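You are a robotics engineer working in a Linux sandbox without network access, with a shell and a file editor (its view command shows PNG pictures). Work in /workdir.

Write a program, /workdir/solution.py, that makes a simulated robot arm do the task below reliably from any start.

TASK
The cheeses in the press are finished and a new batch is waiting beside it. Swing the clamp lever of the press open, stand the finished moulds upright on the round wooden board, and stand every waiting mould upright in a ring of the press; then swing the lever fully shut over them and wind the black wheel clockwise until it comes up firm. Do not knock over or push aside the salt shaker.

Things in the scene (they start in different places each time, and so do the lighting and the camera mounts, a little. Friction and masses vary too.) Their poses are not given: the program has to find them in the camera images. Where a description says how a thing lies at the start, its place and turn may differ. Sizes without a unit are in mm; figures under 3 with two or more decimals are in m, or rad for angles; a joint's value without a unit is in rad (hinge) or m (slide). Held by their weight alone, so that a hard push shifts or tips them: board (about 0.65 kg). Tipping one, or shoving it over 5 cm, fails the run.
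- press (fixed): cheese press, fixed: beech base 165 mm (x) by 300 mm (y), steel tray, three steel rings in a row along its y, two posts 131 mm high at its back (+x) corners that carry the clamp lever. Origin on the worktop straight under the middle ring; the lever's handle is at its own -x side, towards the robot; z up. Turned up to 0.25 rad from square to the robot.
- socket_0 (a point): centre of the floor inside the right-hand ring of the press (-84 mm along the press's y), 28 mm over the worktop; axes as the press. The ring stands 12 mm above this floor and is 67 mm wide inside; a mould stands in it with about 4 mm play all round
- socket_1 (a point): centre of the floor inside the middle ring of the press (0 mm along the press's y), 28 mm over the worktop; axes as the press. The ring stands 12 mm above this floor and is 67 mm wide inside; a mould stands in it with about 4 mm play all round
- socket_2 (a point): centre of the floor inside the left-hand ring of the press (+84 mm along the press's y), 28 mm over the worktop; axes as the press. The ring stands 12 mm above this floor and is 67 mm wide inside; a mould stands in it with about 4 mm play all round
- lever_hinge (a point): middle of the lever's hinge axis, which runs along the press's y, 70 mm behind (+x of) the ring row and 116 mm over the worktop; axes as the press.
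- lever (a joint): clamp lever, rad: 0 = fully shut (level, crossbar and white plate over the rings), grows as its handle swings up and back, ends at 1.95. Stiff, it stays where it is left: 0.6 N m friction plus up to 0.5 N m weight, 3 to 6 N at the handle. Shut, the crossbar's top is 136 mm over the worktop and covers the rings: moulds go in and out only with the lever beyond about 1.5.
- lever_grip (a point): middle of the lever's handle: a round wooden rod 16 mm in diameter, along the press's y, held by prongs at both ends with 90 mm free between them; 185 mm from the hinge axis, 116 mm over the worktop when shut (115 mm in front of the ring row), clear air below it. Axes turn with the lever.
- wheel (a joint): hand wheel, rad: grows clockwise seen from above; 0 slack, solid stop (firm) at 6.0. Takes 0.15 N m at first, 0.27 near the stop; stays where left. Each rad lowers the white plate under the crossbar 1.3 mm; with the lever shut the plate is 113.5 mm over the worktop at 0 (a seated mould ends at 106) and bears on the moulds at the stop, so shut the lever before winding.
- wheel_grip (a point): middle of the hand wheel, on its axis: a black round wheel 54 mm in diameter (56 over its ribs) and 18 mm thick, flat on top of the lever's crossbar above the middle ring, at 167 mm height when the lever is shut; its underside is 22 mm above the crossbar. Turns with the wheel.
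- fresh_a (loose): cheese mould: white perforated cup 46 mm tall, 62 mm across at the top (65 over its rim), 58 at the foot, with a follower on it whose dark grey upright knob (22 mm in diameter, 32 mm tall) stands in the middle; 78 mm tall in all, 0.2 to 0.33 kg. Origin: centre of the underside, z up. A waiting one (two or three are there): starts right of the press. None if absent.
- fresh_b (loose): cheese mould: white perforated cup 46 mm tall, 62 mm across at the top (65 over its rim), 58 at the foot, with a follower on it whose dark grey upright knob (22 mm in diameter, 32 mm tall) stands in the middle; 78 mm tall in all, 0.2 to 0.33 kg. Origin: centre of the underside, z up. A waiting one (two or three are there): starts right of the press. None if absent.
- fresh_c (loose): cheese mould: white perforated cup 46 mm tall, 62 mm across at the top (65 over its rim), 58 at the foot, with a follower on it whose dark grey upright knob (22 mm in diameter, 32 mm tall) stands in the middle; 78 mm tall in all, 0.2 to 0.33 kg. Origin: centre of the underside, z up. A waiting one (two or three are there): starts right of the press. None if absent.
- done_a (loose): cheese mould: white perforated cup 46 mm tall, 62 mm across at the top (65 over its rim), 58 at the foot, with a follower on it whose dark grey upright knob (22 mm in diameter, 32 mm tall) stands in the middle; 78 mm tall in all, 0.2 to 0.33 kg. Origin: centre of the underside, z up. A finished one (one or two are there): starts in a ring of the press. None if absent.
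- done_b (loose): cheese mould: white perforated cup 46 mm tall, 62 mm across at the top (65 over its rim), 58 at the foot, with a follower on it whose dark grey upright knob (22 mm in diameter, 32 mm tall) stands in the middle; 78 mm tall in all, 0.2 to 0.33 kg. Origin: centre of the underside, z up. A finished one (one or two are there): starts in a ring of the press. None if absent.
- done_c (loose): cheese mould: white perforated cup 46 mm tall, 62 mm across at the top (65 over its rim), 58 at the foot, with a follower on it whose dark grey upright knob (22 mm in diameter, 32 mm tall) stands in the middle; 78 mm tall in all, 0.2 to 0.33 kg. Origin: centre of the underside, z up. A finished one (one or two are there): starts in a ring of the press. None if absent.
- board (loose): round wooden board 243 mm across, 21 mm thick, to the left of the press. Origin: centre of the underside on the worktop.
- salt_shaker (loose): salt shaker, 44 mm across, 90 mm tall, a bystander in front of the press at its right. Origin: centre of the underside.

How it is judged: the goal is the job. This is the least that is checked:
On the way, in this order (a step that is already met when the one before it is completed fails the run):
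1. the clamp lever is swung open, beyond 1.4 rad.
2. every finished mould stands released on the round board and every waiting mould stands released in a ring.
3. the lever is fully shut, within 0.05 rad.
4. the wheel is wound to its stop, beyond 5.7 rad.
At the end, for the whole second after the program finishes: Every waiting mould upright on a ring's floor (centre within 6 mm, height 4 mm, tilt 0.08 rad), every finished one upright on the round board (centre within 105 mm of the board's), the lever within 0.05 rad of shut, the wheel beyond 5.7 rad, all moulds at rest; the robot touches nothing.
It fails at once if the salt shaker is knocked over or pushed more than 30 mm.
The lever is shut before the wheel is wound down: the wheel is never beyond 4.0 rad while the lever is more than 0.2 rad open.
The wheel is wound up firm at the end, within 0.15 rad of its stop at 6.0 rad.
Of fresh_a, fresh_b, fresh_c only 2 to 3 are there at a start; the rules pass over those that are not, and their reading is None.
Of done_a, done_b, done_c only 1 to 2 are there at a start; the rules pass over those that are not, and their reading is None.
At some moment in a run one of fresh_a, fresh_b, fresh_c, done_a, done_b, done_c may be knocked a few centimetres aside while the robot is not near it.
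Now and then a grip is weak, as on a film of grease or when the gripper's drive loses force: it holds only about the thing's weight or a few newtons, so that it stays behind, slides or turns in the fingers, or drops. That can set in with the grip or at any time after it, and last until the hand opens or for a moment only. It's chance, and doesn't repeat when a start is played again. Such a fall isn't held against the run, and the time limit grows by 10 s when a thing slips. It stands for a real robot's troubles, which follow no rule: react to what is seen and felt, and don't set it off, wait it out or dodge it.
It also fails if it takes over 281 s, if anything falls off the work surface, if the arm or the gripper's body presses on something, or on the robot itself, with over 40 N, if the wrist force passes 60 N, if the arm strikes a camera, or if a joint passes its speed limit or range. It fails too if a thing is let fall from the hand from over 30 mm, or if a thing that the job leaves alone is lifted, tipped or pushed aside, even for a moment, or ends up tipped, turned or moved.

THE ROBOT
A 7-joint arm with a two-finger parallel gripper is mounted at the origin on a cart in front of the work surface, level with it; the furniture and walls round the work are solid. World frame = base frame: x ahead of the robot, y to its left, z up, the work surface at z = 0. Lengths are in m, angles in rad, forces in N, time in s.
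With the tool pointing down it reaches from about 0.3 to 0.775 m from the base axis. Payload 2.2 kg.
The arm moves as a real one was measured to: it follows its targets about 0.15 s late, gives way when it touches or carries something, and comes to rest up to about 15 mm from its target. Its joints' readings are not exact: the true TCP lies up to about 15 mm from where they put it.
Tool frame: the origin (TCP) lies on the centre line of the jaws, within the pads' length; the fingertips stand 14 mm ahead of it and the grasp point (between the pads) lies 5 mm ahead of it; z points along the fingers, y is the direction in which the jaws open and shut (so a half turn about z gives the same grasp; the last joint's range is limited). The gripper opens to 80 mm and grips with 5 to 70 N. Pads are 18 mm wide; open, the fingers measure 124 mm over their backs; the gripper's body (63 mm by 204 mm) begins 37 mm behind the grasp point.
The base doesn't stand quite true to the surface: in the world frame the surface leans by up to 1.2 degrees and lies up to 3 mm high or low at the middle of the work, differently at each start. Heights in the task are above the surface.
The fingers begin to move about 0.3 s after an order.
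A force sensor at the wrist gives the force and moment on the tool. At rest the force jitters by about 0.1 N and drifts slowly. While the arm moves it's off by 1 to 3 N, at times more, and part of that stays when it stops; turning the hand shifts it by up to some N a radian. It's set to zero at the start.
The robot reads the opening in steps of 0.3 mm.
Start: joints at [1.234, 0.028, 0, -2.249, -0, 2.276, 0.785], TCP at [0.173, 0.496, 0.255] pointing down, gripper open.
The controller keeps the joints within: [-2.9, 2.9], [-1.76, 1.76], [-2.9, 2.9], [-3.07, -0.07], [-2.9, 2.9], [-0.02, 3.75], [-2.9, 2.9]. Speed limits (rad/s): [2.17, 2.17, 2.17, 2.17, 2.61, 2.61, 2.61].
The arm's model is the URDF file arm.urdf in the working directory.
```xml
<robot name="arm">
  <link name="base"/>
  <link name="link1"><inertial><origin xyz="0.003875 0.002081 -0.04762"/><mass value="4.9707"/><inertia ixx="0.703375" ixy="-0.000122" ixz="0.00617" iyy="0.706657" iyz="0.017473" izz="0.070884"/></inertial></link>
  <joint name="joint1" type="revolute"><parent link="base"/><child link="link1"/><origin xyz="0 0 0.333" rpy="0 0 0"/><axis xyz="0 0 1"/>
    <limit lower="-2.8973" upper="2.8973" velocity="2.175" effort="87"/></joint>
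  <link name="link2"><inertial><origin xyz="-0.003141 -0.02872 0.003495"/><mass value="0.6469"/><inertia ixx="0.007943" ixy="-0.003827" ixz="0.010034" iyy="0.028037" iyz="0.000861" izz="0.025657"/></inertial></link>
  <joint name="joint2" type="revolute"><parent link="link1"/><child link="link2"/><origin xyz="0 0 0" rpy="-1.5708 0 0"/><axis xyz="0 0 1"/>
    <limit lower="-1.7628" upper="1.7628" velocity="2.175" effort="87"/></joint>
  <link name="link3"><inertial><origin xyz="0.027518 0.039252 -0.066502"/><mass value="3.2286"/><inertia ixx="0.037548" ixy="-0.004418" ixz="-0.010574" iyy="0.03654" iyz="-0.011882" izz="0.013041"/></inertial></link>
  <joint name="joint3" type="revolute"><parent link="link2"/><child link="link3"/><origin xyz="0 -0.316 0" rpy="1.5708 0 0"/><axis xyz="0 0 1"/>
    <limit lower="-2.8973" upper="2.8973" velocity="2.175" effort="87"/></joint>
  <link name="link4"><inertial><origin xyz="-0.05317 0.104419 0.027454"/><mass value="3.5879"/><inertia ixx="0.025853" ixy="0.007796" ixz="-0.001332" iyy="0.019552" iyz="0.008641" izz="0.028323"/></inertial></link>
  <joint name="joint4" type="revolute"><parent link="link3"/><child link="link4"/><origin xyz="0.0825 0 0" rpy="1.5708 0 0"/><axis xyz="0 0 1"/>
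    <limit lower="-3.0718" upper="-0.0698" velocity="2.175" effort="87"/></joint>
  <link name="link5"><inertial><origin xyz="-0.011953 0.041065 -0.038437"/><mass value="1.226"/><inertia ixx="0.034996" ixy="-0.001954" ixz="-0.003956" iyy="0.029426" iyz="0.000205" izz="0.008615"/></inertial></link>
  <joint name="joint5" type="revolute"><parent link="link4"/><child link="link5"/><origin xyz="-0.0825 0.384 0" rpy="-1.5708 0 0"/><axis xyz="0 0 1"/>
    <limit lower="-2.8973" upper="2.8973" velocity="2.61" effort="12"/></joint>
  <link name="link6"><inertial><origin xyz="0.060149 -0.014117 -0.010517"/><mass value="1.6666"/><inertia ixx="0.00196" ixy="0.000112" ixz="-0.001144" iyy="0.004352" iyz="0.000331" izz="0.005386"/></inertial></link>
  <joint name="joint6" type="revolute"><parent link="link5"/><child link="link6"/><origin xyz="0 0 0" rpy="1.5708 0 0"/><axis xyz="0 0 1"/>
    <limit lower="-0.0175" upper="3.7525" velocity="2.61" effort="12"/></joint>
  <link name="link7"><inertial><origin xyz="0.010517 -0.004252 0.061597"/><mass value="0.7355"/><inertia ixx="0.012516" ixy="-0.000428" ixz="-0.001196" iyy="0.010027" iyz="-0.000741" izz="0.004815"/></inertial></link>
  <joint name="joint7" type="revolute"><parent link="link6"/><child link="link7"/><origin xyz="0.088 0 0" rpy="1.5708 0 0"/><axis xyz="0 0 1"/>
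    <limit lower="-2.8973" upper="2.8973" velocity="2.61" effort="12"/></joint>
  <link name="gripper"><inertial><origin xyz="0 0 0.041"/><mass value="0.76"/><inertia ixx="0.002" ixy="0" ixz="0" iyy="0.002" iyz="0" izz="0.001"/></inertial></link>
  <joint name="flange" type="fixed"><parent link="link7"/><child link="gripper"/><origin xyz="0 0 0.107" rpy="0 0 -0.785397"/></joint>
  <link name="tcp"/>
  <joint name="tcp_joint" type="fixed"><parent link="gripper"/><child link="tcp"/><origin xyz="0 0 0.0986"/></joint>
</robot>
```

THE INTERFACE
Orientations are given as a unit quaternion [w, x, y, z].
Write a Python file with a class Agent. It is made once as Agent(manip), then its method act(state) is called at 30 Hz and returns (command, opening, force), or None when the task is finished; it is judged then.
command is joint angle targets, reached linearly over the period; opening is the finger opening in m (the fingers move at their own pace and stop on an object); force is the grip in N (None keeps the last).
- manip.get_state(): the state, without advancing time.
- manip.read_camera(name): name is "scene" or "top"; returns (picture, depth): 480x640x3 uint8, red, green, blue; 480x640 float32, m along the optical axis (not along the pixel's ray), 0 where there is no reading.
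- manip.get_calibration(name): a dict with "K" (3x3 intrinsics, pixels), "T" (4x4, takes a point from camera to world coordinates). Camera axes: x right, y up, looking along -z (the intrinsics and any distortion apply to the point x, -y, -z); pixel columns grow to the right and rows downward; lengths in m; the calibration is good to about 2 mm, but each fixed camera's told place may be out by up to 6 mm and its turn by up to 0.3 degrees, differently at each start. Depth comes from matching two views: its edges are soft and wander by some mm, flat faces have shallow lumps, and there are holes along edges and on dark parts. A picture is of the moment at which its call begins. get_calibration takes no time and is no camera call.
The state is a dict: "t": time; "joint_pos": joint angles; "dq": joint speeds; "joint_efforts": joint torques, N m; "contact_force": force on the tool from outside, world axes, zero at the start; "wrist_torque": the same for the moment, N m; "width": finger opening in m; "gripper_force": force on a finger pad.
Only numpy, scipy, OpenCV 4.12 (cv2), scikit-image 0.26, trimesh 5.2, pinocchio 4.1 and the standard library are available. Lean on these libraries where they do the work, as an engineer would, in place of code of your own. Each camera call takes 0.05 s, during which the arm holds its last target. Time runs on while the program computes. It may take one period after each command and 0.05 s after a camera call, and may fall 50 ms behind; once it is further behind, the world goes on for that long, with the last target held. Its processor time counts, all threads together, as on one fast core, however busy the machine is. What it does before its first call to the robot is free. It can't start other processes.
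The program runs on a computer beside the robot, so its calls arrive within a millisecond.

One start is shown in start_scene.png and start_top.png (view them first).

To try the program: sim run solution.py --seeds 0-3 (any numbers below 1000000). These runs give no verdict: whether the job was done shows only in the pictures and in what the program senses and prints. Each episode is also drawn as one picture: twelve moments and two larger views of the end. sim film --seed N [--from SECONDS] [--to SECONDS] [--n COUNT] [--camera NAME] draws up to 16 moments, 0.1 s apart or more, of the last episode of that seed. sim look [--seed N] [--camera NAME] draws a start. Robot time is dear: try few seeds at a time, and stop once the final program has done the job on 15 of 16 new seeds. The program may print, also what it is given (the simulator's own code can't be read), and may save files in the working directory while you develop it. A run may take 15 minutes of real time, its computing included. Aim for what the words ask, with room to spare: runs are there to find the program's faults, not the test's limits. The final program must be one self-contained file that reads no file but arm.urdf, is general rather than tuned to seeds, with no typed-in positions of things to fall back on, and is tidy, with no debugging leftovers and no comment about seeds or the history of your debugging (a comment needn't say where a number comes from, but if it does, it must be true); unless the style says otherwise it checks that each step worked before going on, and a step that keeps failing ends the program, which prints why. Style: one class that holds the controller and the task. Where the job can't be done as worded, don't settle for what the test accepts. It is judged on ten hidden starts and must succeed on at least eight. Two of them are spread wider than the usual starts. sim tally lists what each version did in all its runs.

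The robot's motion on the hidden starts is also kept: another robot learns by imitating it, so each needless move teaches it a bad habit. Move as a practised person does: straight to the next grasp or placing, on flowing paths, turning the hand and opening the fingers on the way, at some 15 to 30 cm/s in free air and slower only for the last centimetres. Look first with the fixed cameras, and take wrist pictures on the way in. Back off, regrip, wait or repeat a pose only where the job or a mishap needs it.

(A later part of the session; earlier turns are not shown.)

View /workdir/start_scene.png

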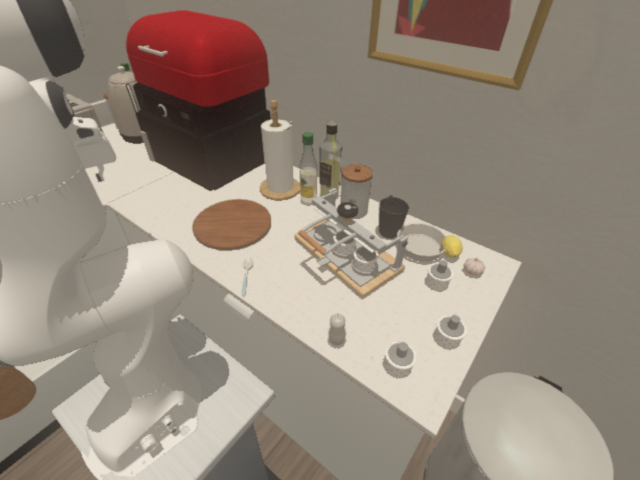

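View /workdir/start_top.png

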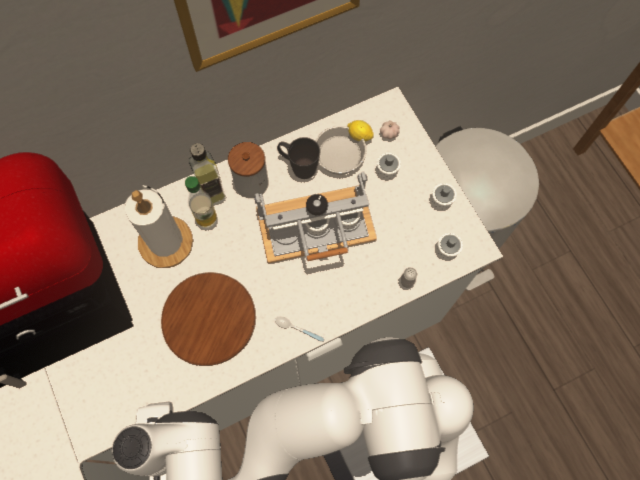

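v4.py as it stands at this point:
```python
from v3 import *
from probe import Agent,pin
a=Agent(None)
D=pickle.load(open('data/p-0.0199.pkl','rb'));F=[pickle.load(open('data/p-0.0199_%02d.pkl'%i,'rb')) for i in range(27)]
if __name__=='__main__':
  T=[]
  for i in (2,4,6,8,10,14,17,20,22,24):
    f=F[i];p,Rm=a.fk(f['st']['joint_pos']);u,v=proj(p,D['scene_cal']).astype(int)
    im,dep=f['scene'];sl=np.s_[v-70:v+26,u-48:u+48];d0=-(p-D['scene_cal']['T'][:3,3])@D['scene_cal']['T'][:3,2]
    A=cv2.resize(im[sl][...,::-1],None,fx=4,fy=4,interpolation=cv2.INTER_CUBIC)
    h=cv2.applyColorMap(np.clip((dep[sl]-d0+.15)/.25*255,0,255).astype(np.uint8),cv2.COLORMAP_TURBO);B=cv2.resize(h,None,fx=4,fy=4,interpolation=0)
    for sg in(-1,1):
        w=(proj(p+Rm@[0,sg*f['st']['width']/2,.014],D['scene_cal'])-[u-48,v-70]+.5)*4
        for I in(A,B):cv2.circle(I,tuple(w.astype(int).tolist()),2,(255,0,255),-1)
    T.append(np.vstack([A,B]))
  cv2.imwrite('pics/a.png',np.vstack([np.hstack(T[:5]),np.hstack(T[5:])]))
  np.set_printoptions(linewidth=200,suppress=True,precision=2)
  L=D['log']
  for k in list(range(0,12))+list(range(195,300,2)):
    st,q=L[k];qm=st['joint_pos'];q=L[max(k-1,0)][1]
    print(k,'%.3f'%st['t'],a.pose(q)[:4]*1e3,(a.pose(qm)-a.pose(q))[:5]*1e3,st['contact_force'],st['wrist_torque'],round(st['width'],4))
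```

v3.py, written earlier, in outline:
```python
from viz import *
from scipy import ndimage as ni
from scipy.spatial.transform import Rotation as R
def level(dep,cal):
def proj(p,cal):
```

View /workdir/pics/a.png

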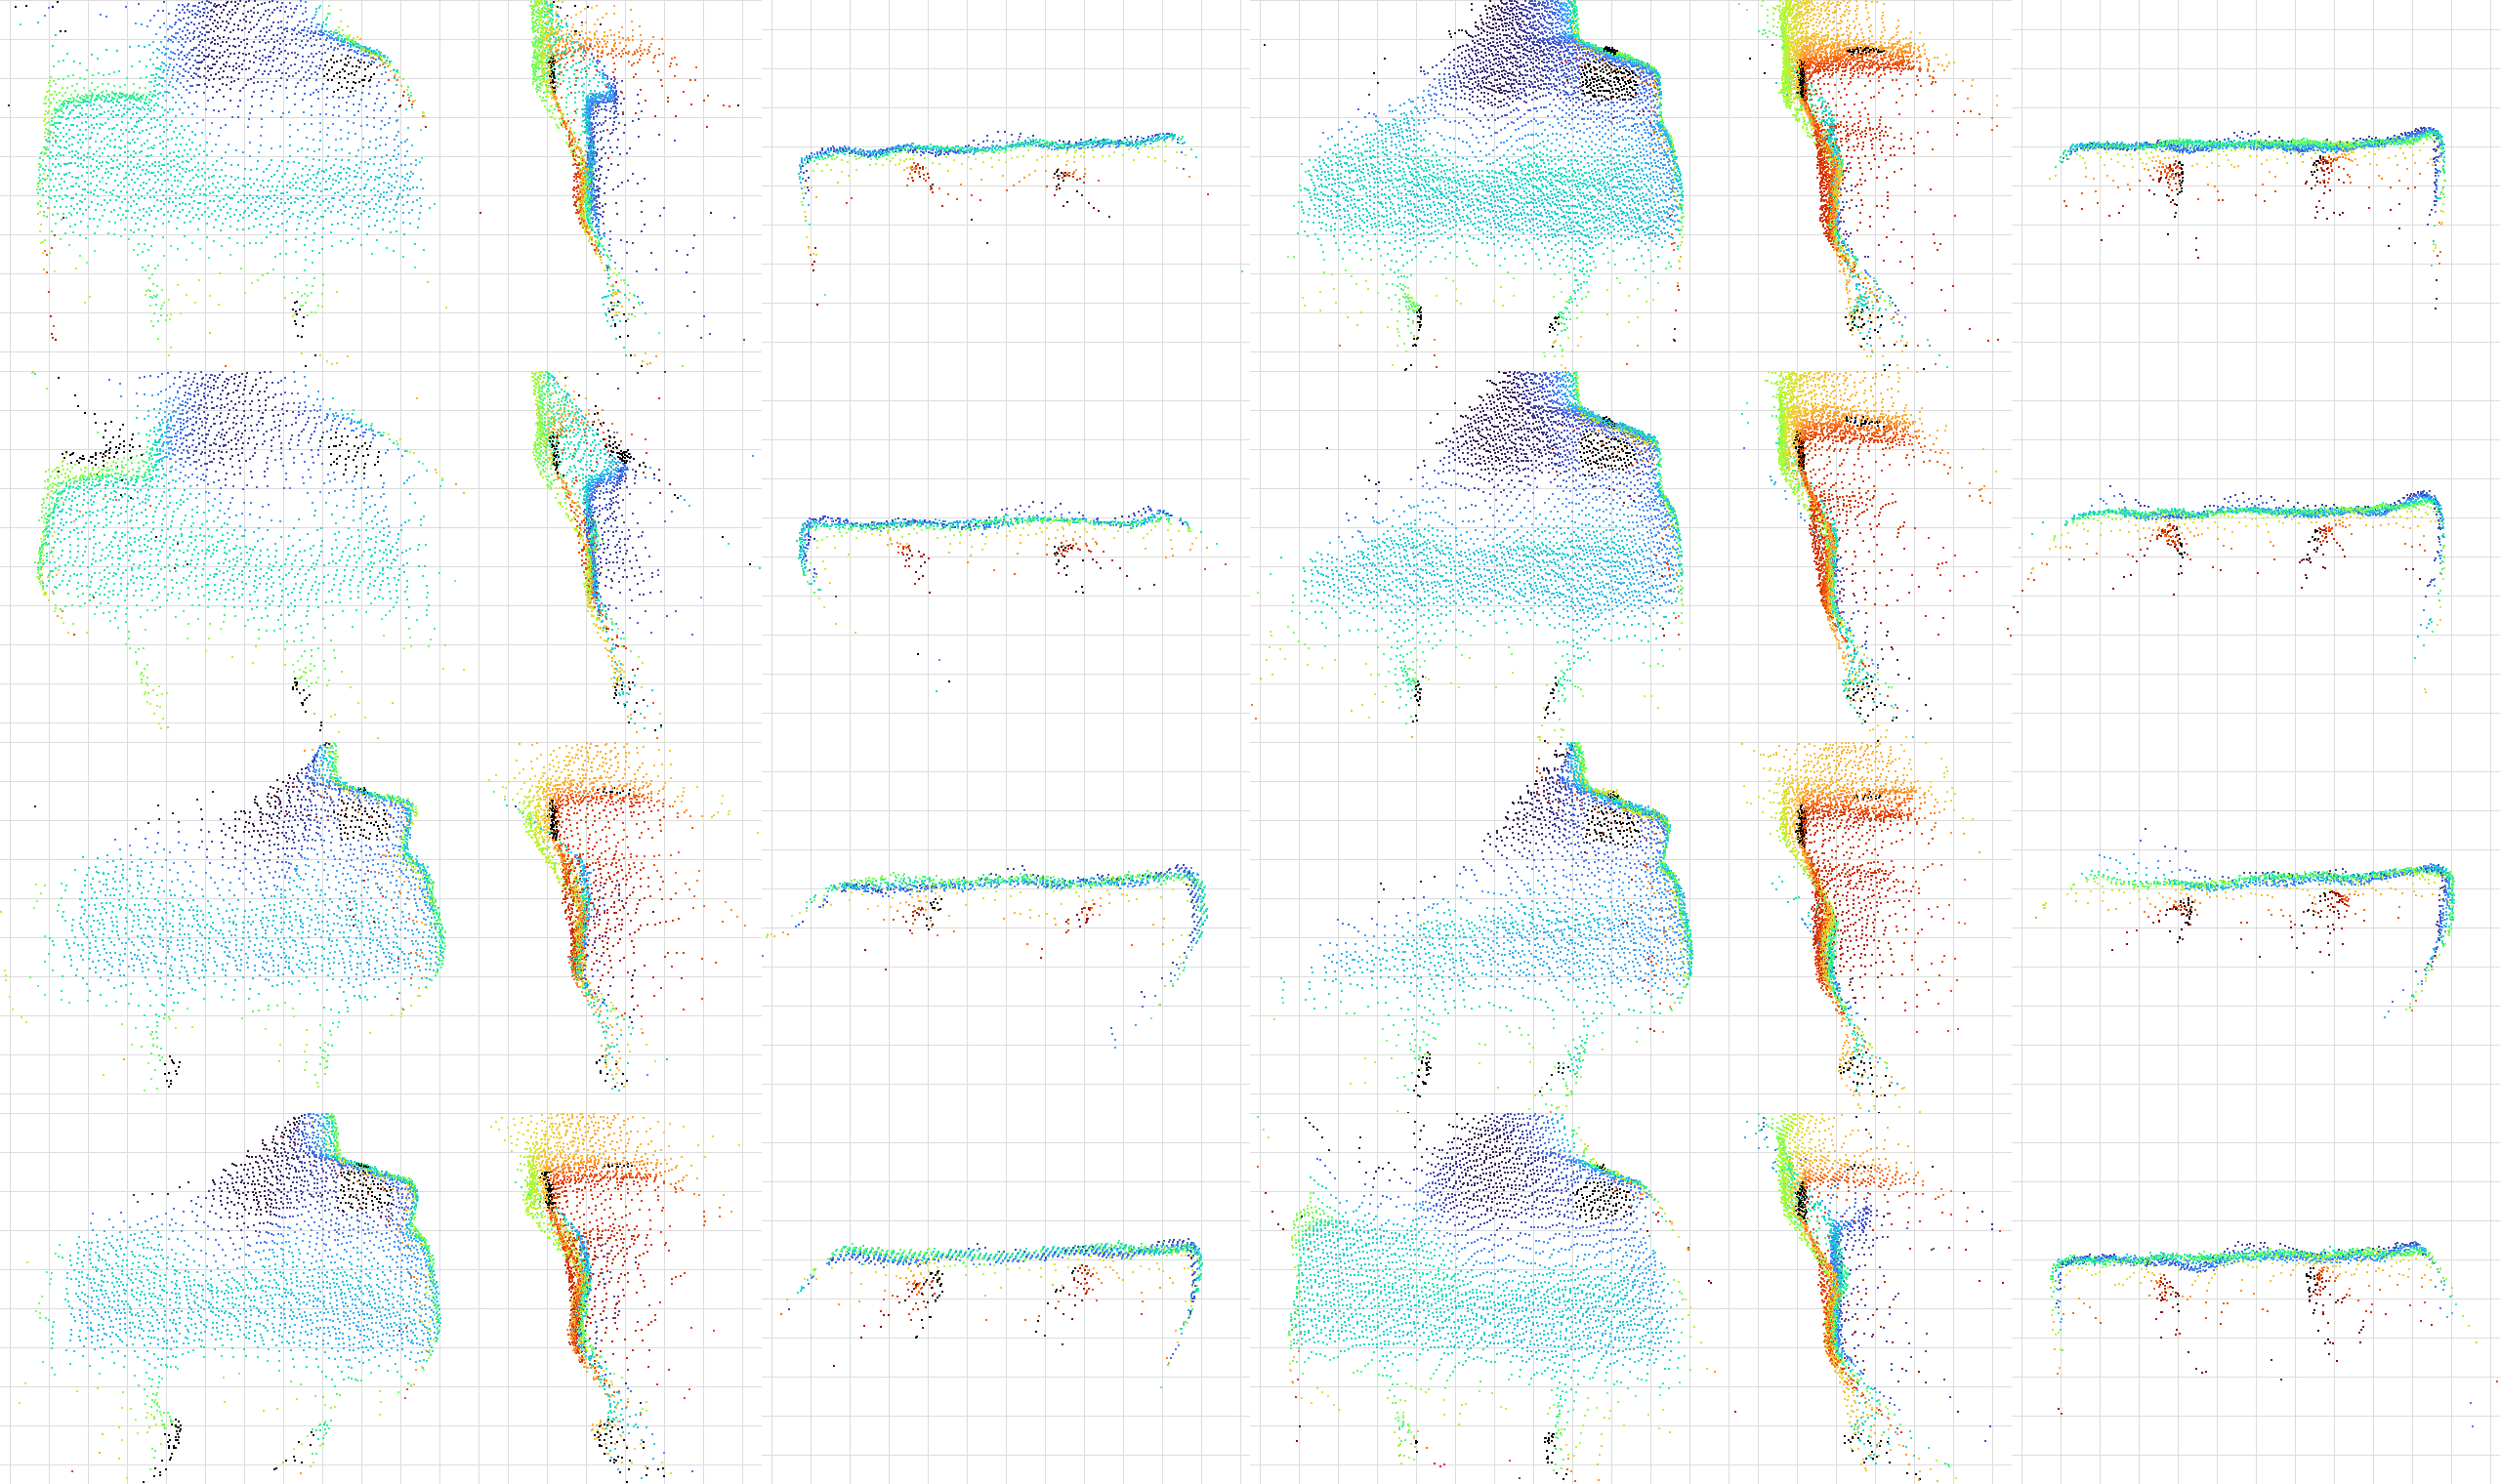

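```bash
cd /workdir; cat > v6.py <<'E'
from v4 import *
np.set_printoptions(linewidth=200,suppress=True,precision=1)
cal=D['scene_cal']
def ray(uv,cal):
    K,T=cal['K'],cal['T'];return T[:3,:3]@[(uv[0]-K[0,2])/K[0,0],-(uv[1]-K[1,2])/K[1,1],-1]
def dark(g,corners,reach):
    uv=proj(corners,cal);lo=np.floor(uv.min(0)).astype(int)-2;hi=np.ceil(uv.max(0)).astype(int)+3
    t=np.zeros((hi-lo)[::-1]*8,np.float32);cv2.fillConvexPoly(t,cv2.convexHull(np.round((uv-lo+.5)*8-.5).astype(np.int32)),-1)
    t=cv2.GaussianBlur(cv2.resize(t,tuple(hi-lo),interpolation=cv2.INTER_AREA),(0,0),.6)
    s=cv2.matchTemplate(g[lo[1]-reach:hi[1]+reach,lo[0]-reach:hi[0]+reach],t,cv2.TM_CCOEFF_NORMED)
    i,j=np.unravel_index(s[1:-1,1:-1].argmax(),s[1:-1,1:-1].shape);i+=1;j+=1
    f=lambda a,b,c:.5*(a-c)/(a-2*b+c)
    return np.array([j-reach+f(*s[i,j-1:j+2]),i-reach+f(*s[i-1:i+2,j])]),s[i,j]
for i,f in enumerate(F):
    if i<2: continue
    p,Rm=a.fk(f['st']['joint_pos']);im,dep=f['scene'];g=np.log(im.max(-1).astype(np.float32)+10)
    c=np.array([-.037,.061,-.121]);cs=c+np.array([[0,y,z] for y in(-.014,.014) for z in(-.01,.01)])
    sh,sc=dark(g,p+cs@Rm.T,10);uv=proj(p+Rm@c,cal)+sh
    dd=cv2.getRectSubPix(cv2.medianBlur(dep,3),(3,3),tuple(uv)).mean()
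    X=cal['T'][:3,3]+ray(uv,cal)*dd
    far=-np.sign((cal['T'][:3,3]-p)@Rm[:,1]);w=f['st']['width']/2
    ps=np.array([[x,far*(w+y),z] for x in(-.009,.009) for y in(0,.005) for z in(-.004,.014)])
    s2,sc2=dark(g,p+ps@Rm.T,6)
    P=(cloud(dep,cal)-p)@Rm;m=(abs(P[...,0]+.02)<.015)&(abs(P[...,1])<.07)&(abs(P[...,2]+.058)<.012)
    k=np.polyfit(P[m][:,1],P[m][:,0],1)
    d0=-(p-cal['T'][:3,3])@cal['T'][:3,2]
    print(i,f['tag'],a.pose(f['st']['joint_pos'])[:4]*100,'%.2f'%sc,'tool',(X-p)@Rm*1e3,'world',(X-p-Rm@c)*1e3,'img',sh*dd/.357,'pad %.2f'%sc2,s2*d0/.357,'face',k*1e3)
E
python3 v6.py
```

```text
2 rest [ 39.5   2.1  19.8 156.9] 0.84 tool [ -37.5   53.1 -122.5] world [-7.8 -0.4 -2. ] img [-4.6  5.2] pad 0.81 [0.1 4.3] face [-36.6 -20.1]
3 mov [ 39.2   2.1  18.5 156.8] 0.85 tool [ -36.7   54.2 -121. ] world [-6.2  0.5 -2.8] img [-4.1  5. ] pad 0.78 [0.1 4. ] face [-28.2 -20.3]
4 rest [ 38.8   2.1  15.7 156.9] 0.84 tool [ -36.2   54.4 -121. ] world [-6.   0.9 -2.7] img [-4.3  4.7] pad 0.80 [0.2 4.7] face [ -3.8 -21. ]
5 mov [ 50.8   2.2  24.8 156.7] 0.80 tool [ -35.9   53.  -119.1] world [-6.6  1.3 -4.9] img [-4.8  6.7] pad 0.52 [-2.3  5.2] face [-10.4 -19.7]
6 rest [ 60.    2.1  29.7 156.7] 0.84 tool [ -36.6   53.5 -117.5] world [-6.   0.6 -5.6] img [-3.9  7.4] pad 0.90 [-2.  6.] face [-11.8 -17.6]
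7 mov [56.9  5.8 25.4 66.6] 0.89 tool [ -36.7   57.3 -117.7] world [-1.6  3.1 -3.5] img [-3.5  3.2] pad 0.81 [-5.7  2.5] face [ -6.7 -22.3]
8 rest [54.9  7.9 22.7  2.2] 0.93 tool [ -36.9   59.  -120.2] world [ 0.1  2.  -0.8] img [-1.5  0.3] pad 0.86 [-6.8  4.5] face [ -9.1 -23.5]
9 mov [55.4  0.1 22.7 -0.4] 0.89 tool [ -36.5   59.4 -118.3] world [ 0.6  1.6 -2.7] img [-0.9  1.9] pad 0.64 [-4.4  2.7] face [-20.3 -23.6]
10 rest [54.9 -7.9 22.8 -0.1] 0.89 tool [ -38.8   60.3 -119.5] world [-1.8  0.7 -1.5] img [-1.6  1.9] pad 0.60 [-4.8  2.4] face [-29.9 -23.7]
11 mov [49.2  9.9 22.5  1.7] 0.94 tool [ -36.5   59.1 -120.6] world [ 0.4  1.9 -0.5] img [-1.2 -0.2] pad 0.96 [-5.5  2.8] face [-24.3 -22.7]
12 rest [45.1 20.  22.6  1.1] 0.97 tool [ -36.7   60.8 -121.2] world [0.3 0.3 0.2] img [-0.  -0.4] pad 0.62 [ 2.3 -3.4] face [-19.1 -22.6]
13 mov [44.  24.2 17.4  1.8] 0.97 tool [ -35.6   59.1 -120.5] world [ 1.3  1.9 -0.5] img [-0.2 -0.5] pad 0.88 [-5.8  3.5] face [ -2.7 -23.9]
14 rest [44.8 29.9  9.6  1.7] 0.97 tool [ -38.1   62.1 -121.9] world [-1.  -1.1  1. ] img [-0.2 -0.1] pad 0.88 [-4.5  4.8] face [ -1.  -23.8]
15 mov [45.1 25.9 14.6 -0.5] 0.97 tool [ -40.1   65.5 -124.5] world [-3.2 -4.5  3.4] img [-0.  -0.5] pad 0.78 [-5.3  5.3] face [ -8.9 -25.3]
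16 rest [42.2 20.2 21.8 -0.6] 0.96 tool [ -37.9   61.5 -122.8] world [-0.9 -0.5  1.8] img [-0.7 -1.2] pad 0.77 [-5.4  3. ] face [-20.1 -22.5]
17 mov [ 38.5 -17.3  22.2  -0.5] 0.88 tool [ -37.1   59.3 -119.1] world [-0.   1.7 -1.9] img [-1.6  0.9] pad 0.86 [-5.8  1.3] face [ -5.1 -23.1]
18 rest [ 38.1 -33.   21.7   0.2] 0.88 tool [ -37.5   58.2 -118. ] world [-0.4  2.8 -3.1] img [-3.5  1.4] pad 0.82 [-7.4  0.9] face [ -3.7 -21.2]
19 mov [ 37.7 -32.7  18.5   0.2] 0.87 tool [ -36.5   57.8 -116.9] world [ 0.5  3.2 -4.1] img [-3.8  1.3] pad 0.81 [-7.2  0.8] face [-22.4 -22.1]
20 rest [ 37.8 -32.8  12.6   0.2] 0.87 tool [ -37.3   57.2 -117.2] world [-0.3  3.8 -3.8] img [-4.6  1. ] pad 0.82 [-7.5  0.6] face [-14.1 -23.1]
21 mov [ 47.5 -33.5  13.7 -21.7] 0.87 tool [ -39.7   58.9 -118.7] world [-2.1  2.6 -2.4] img [-3.9  2. ] pad 0.91 [-7.2  2.1] face [-16.4 -23. ]
22 rest [ 57.  -35.   12.7 -48. ] 0.88 tool [ -37.3   58.4 -116.5] world [ 1.   2.4 -4.5] img [-3.2  2. ] pad 0.82 [-7.5  2.4] face [-36.8 -24.5]
23 mov [ 57.  -35.   12.7   0.1] 0.89 tool [ -40.1   57.8 -117.1] world [-3.   3.2 -3.9] img [-5.3  3.5] pad 0.81 [-8.4  2.8] face [-36.8 -22.9]
24 rest [ 57.  -35.   12.7  48. ] 0.91 tool [ -38.    54.9 -115.5] world [-3.6  4.9 -5.6] img [-7.8  4.5] pad 0.84 [-5.1  4.7] face [-22.2 -21.7]
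25 mov [ 57.1 -35.   12.8  48. ] 0.91 tool [ -36.2   55.7 -114. ] world [-1.6  5.  -7.1] img [-7.8  4.6] pad 0.84 [-5.1  4.9] face [-29.4 -21.9]
26 rest [ 57.4 -35.   12.8  48.3] 0.90 tool [ -36.5   55.5 -114.2] world [-1.9  5.  -6.9] img [-7.9  4.6] pad 0.84 [-5.2  5. ] face [-17.7 -21.5]
```

```bash
cd /workdir; cat > v7.py <<'E'
from v3 import *
from scipy.optimize import minimize
np.set_printoptions(linewidth=200,suppress=True,precision=1)
def samp(I,p,cal):
    uv=proj(p,cal);return ni.map_coordinates(I,[uv[...,1],uv[...,0]],order=1)
def tf(pose,p):
    c,s=np.cos(pose[2]),np.sin(pose[2]);return p@np.array([[c,s,0],[-s,c,0],[0,0,1]])+[pose[0],pose[1],0]
def grid(x,y,z): return np.stack(np.meshgrid(x,y,z),-1).reshape(-1,3)
acc={};M=[]
for s in range(12):
    d=load(s)
    for c in('top','scene'):
        im,dep=d[c][0];cal=level(dep,d[c+'_cal']);P=cloud(dep,cal)
        m=(dep>0)&(abs(P[...,2]-.172)<.012)&(im.max(-1)<75)&(P[...,0]<.66)&(P[...,0]>.35)&(abs(P[...,1])<.15)
        w=np.median(P[m],0)
        b=P[(dep>0)&(abs(P[...,2]-.134)<.008)&(np.linalg.norm(P[...,:2]-w[:2],axis=-1)<.16)&(abs(P[...,0]-w[0])<.06)][:,:2];q=b
        for t in(.03,.025,.022,.022):
            k=np.polyfit(q[:,1]-w[1],q[:,0],1);q=b[abs(np.polyval(k,b[:,1]-w[1])-b[:,0])<t]
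        pose=np.array([w[0],w[1],-np.arctan(k[0])])
        wb=np.median(im[(abs(P[...,2])<.004)&(P[...,0]>.3)],0);f=im/wb;g=f.mean(-1)
        wood=cv2.GaussianBlur((f[...,0]-f[...,2])/(f[...,0]+f[...,2]+.1),(0,0),.7);g=cv2.GaussianBlur(g,(0,0),.7)
        rod=grid([-.115],np.linspace(-.047,.047,30),[.116]);an=np.linspace(0,6.28,24);wh=np.vstack([np.c_[.021*np.cos(an),.021*np.sin(an),an*0+z] for z in(.161,.173)])
        pins=grid([0],[-.096,.096],[.137])
        r=minimize(lambda x:-samp(wood,tf(pose+x*[.001,.001,.01],rod),cal).mean()+samp(g,tf(pose+x*[.001,.001,.01],wh),cal).mean()+samp(g,tf(pose+x*[.001,.001,.01],pins),cal).mean(),np.zeros(3),method='Nelder-Mead',options=dict(initial_simplex=np.vstack([np.zeros(3),3*np.eye(3)])))
        pose=pose+r.x*[.001,.001,.01];print(s,c,pose*1e3,r.x)
        for z in(.024,.116,.136):acc.setdefault((c,z),[]).append(ortho(im,cal,pose,z,.16))
        m=ni.binary_opening((P[...,2]>.034)&(P[...,2]<.1)&(P[...,1]<pose[1]-.19)&(P[...,0]<.68)&(P[...,0]>.3)&(dep>0),iterations=2)
        l,n=ni.label(m);i=np.argmax(np.bincount(l.ravel())[1:])+1;cc=P[l==i].mean(0)
        M.append(ortho(im,cal,[cc[0],cc[1],0],.046,.06,.0005))
cv2.imwrite('pics/a.png',np.vstack([np.hstack([np.mean(acc[c,z],0) for z in(.024,.116,.136)]) for c in('top','scene')]+[np.hstack(M[i:i+8]) for i in(0,8,16)])[...,::-1].astype(np.uint8))
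E
python3 v7.py
```

View /workdir/pics/a.png

```text
0 top [ 576.3  -32.5 -255.9] [10.6 -8.8 -4.2]
0 scene [ 547.9  -36.7 -239. ] [-7.   2.6 -0.8]
1 top [559.1  67.6 237.1] [ 6.  12.2  2.5]
1 scene [545.3  43.9 233.4] [-7.2 -7.9  0.5]
2 top [ 560.8   11.8 -204.8] [12.4  4.1 -4.7]
2 scene [ 534.2   15.2 -201.2] [-8.7  6.7 -2.4]
3 top [ 550.1   -1.7 -154. ] [ 14.6  -4.6 -14.5]
3 scene [523.    7.3  47.2] [-10.9   7.5   0.6]
4 top [ 569.9  -19.3 -410.4] [ 11.7  -2.7 -17.8]
4 scene [ 548.8  -19.2 -205.7] [-4.8  8.6 -1.3]
5 top [ 562.9   54.2 -111.5] [-1.6  6.4 -0.8]
5 scene [ 559.8   43.9 -101.4] [-7.7  1.8 -1.1]
6 top [571.4  12.  -63. ] [10.  -4.2 -0.2]
6 scene [547.2  14.8 -62.6] [-10.6  11.7   0.1]
7 top [ 590.3   25.1 -127.5] [10.7 -3.6  0.3]
7 scene [ 564.1   23.7 -144.8] [-11.7   4.6  -1.8]
8 top [559.4  56.2 139.9] [10.1  0.1  1.8]
8 scene [540.9  51.6 131.1] [-7.   2.3 -1.3]
9 top [587.6  12.2 147.3] [ 7.  -7.3  2.7]
9 scene [556.4  -3.5 145.5] [-8.1 -8.1  0.1]
10 top [ 582.9    8.9 -363.8] [ 14.2   2.2 -17.4]
10 scene [ 565.3    0.2 -180.6] [-7.8  2.2 -1.2]
11 top [ 552.4   13.7 -229.4] [ 4.2 -5.2 -1.4]
11 scene [ 543.6   14.1 -127.9] [ 4.8 10.2  8.8]
```

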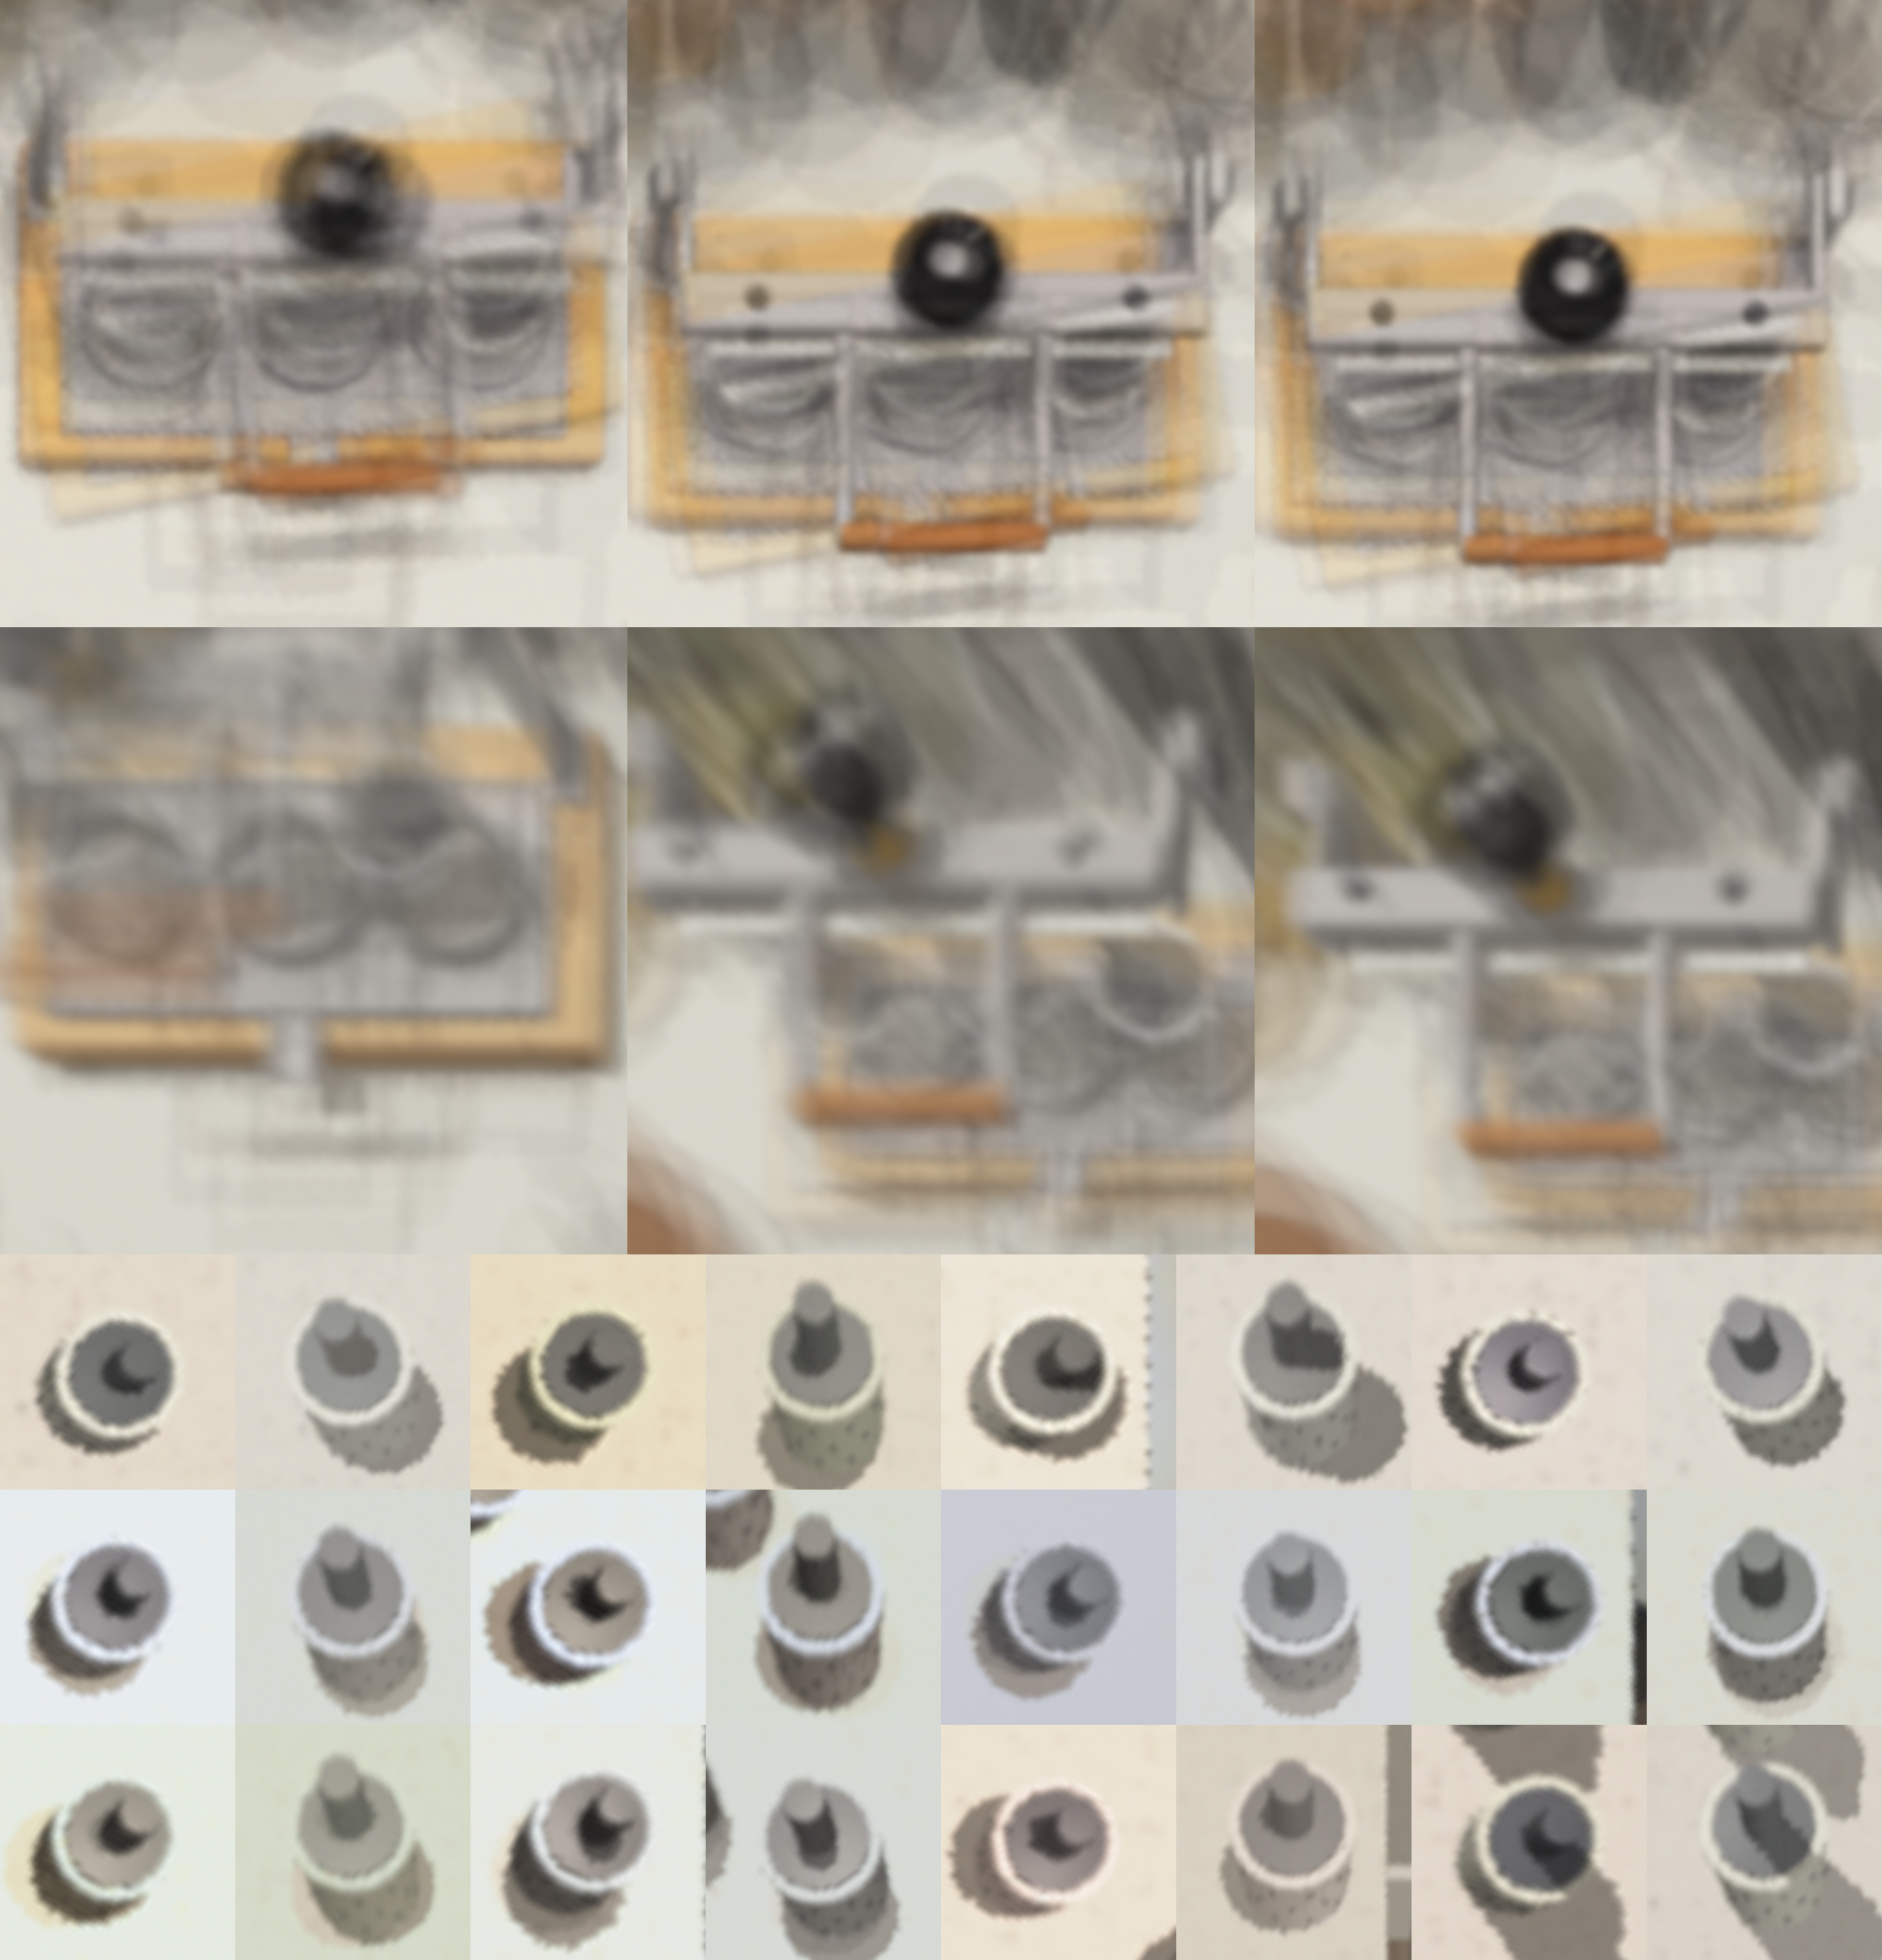

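```bash
cd /workdir; python3 - <<'E'
s=open('v7.py').read()
s=s.replace("pose=np.array([w[0],w[1],-np.arctan(k[0])])","w=P[(dep>0)&(P[...,2]>.16)&(np.linalg.norm(P[...,:2]-w[:2],axis=-1)<.06)].mean(0);pose=np.array([w[0]+.004,w[1],-np.arctan(k[0])])")
a=s.index("        r=minimize");b=s.index("        pose=pose+r.x")
s=s[:a]+'''        def cost(x):
            T=lambda p:tf(pose+x*[.001,.001,.01],p);ends=grid([-.115],[-.056,.056],[.116])
            ring=np.vstack([pins+[.009*np.cos(t),.009*np.sin(t),0] for t in an[::4]])
            return -2*samp(wood,T(rod),cal).mean()+samp(g,T(wh),cal).mean()+samp(g,T(pins),cal).mean()-samp(g,T(ring),cal).mean()
        x0=min(grid(np.arange(-9,16,3.),np.arange(-12,16,3.),np.arange(-4,5,2.)),key=cost)
        r=minimize(cost,x0,method='Nelder-Mead',options=dict(initial_simplex=x0+np.vstack([np.zeros(3),np.eye(3)])))
'''+s[b:]
s=s[:s.index("cv2.imwrite")]+'''
def gr(I):
    I=I.copy();I[::40,::4]=(0,0,255);I[::4,::40]=(0,0,255);I[320,::2]=(255,0,0);I[::2,320]=(255,0,0);return I
cv2.imwrite('pics/a.png',np.vstack([np.hstack([gr(np.mean(acc[c,z],0)) for z in(.024,.116,.136)]) for c in('top','scene')])[...,::-1].astype(np.uint8))
for c in('top','scene'):
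    I=np.mean(acc[c,.024],0);w=(I[...,0]-I[...,2])/(I[...,0]+I[...,2]);G=160-(np.arange(640)+.5)/2
    from scipy.signal import find_peaks
    for n,pr in(('x',w[:,470:540].mean(1)),('y',w[370:420].mean(0))):
        e=np.gradient(ni.gaussian_filter1d(pr,2));k=find_peaks(abs(e),.006)[0];print(c,n,G[k],e[k]*100)
'''
open('v7.py','w').write(s)
E
python3 v7.py
```

View /workdir/pics/a.png

```text
0 top [ 577.2  -31.8 -244.9] [ 5.8 -3.5 -3.1]
0 scene [ 572.9  -30.1 -249.3] [ 6.2  5.9 -1.8]
1 top [559.4  66.8 231.1] [-4.1  6.2  1.9]
1 scene [570.4  58.6 199.7] [ 6.   4.2 -2.9]
2 top [ 560.7   11.4 -203.1] [ 2.9  1.7 -4.5]
2 scene [ 561.6   21.3 -201.3] [ 9.4  8.2 -2.4]
3 top [548.9   0.6  43.9] [ 5.8 -0.3  5.3]
3 scene [555.8  12.9  16.6] [11.   8.3 -2.5]
4 top [ 569.1  -20.4 -205.3] [ 2.3 -0.8  2.7]
4 scene [ 575.1  -12.8 -208.9] [10.5  9.2 -1.6]
5 top [ 580.    45.  -108.3] [ 5.5 -0.6 -0.5]
5 scene [ 586.3   52.5 -117. ] [ 7.9  7.1 -2.7]
6 top [571.2  12.  -61.4] [ 0.7 -2.1 -0.1]
6 scene [576.9  21.8 -69.3] [10.8 10.5 -0.5]
7 top [ 590.3   25.  -127.8] [ 0.6 -1.7  0.3]
7 scene [ 592.8   28.9 -148.4] [ 6.6  5.5 -2.1]
8 top [559.2  56.5 143. ] [0.6 0.5 2.1]
8 scene [572.4  65.6 101.6] [12.2 11.1 -4.3]
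9 top [587.7  12.3 141.9] [-0.8 -1.6  2.1]
9 scene [582.9  15.7 117.6] [ 9.2  7.  -2.7]
10 top [ 582.     9.  -173.3] [5.4 2.3 1.7]
10 scene [ 593.5   11.9 -182.2] [11.   7.8 -1.4]
11 top [ 552.9   14.  -229.8] [-2.4 -5.4 -1.4]
11 scene [ 553.1   13.3 -238.9] [ 2.6  3.5 -2.3]
top x [ 87.2  58.8 -62.8 -78.2] [ 2.2 -2.   2.8 -2.8]
top y [ 150.2  129.2 -130.2 -148.2] [ 3.3 -3.1  2.9 -2.8]
scene x [ 82.2  55.8 -66.2 -90.2] [ 0.7 -0.6  1.  -0.9]
scene y [ 140.8 -133.2] [0.8 1.4]
```

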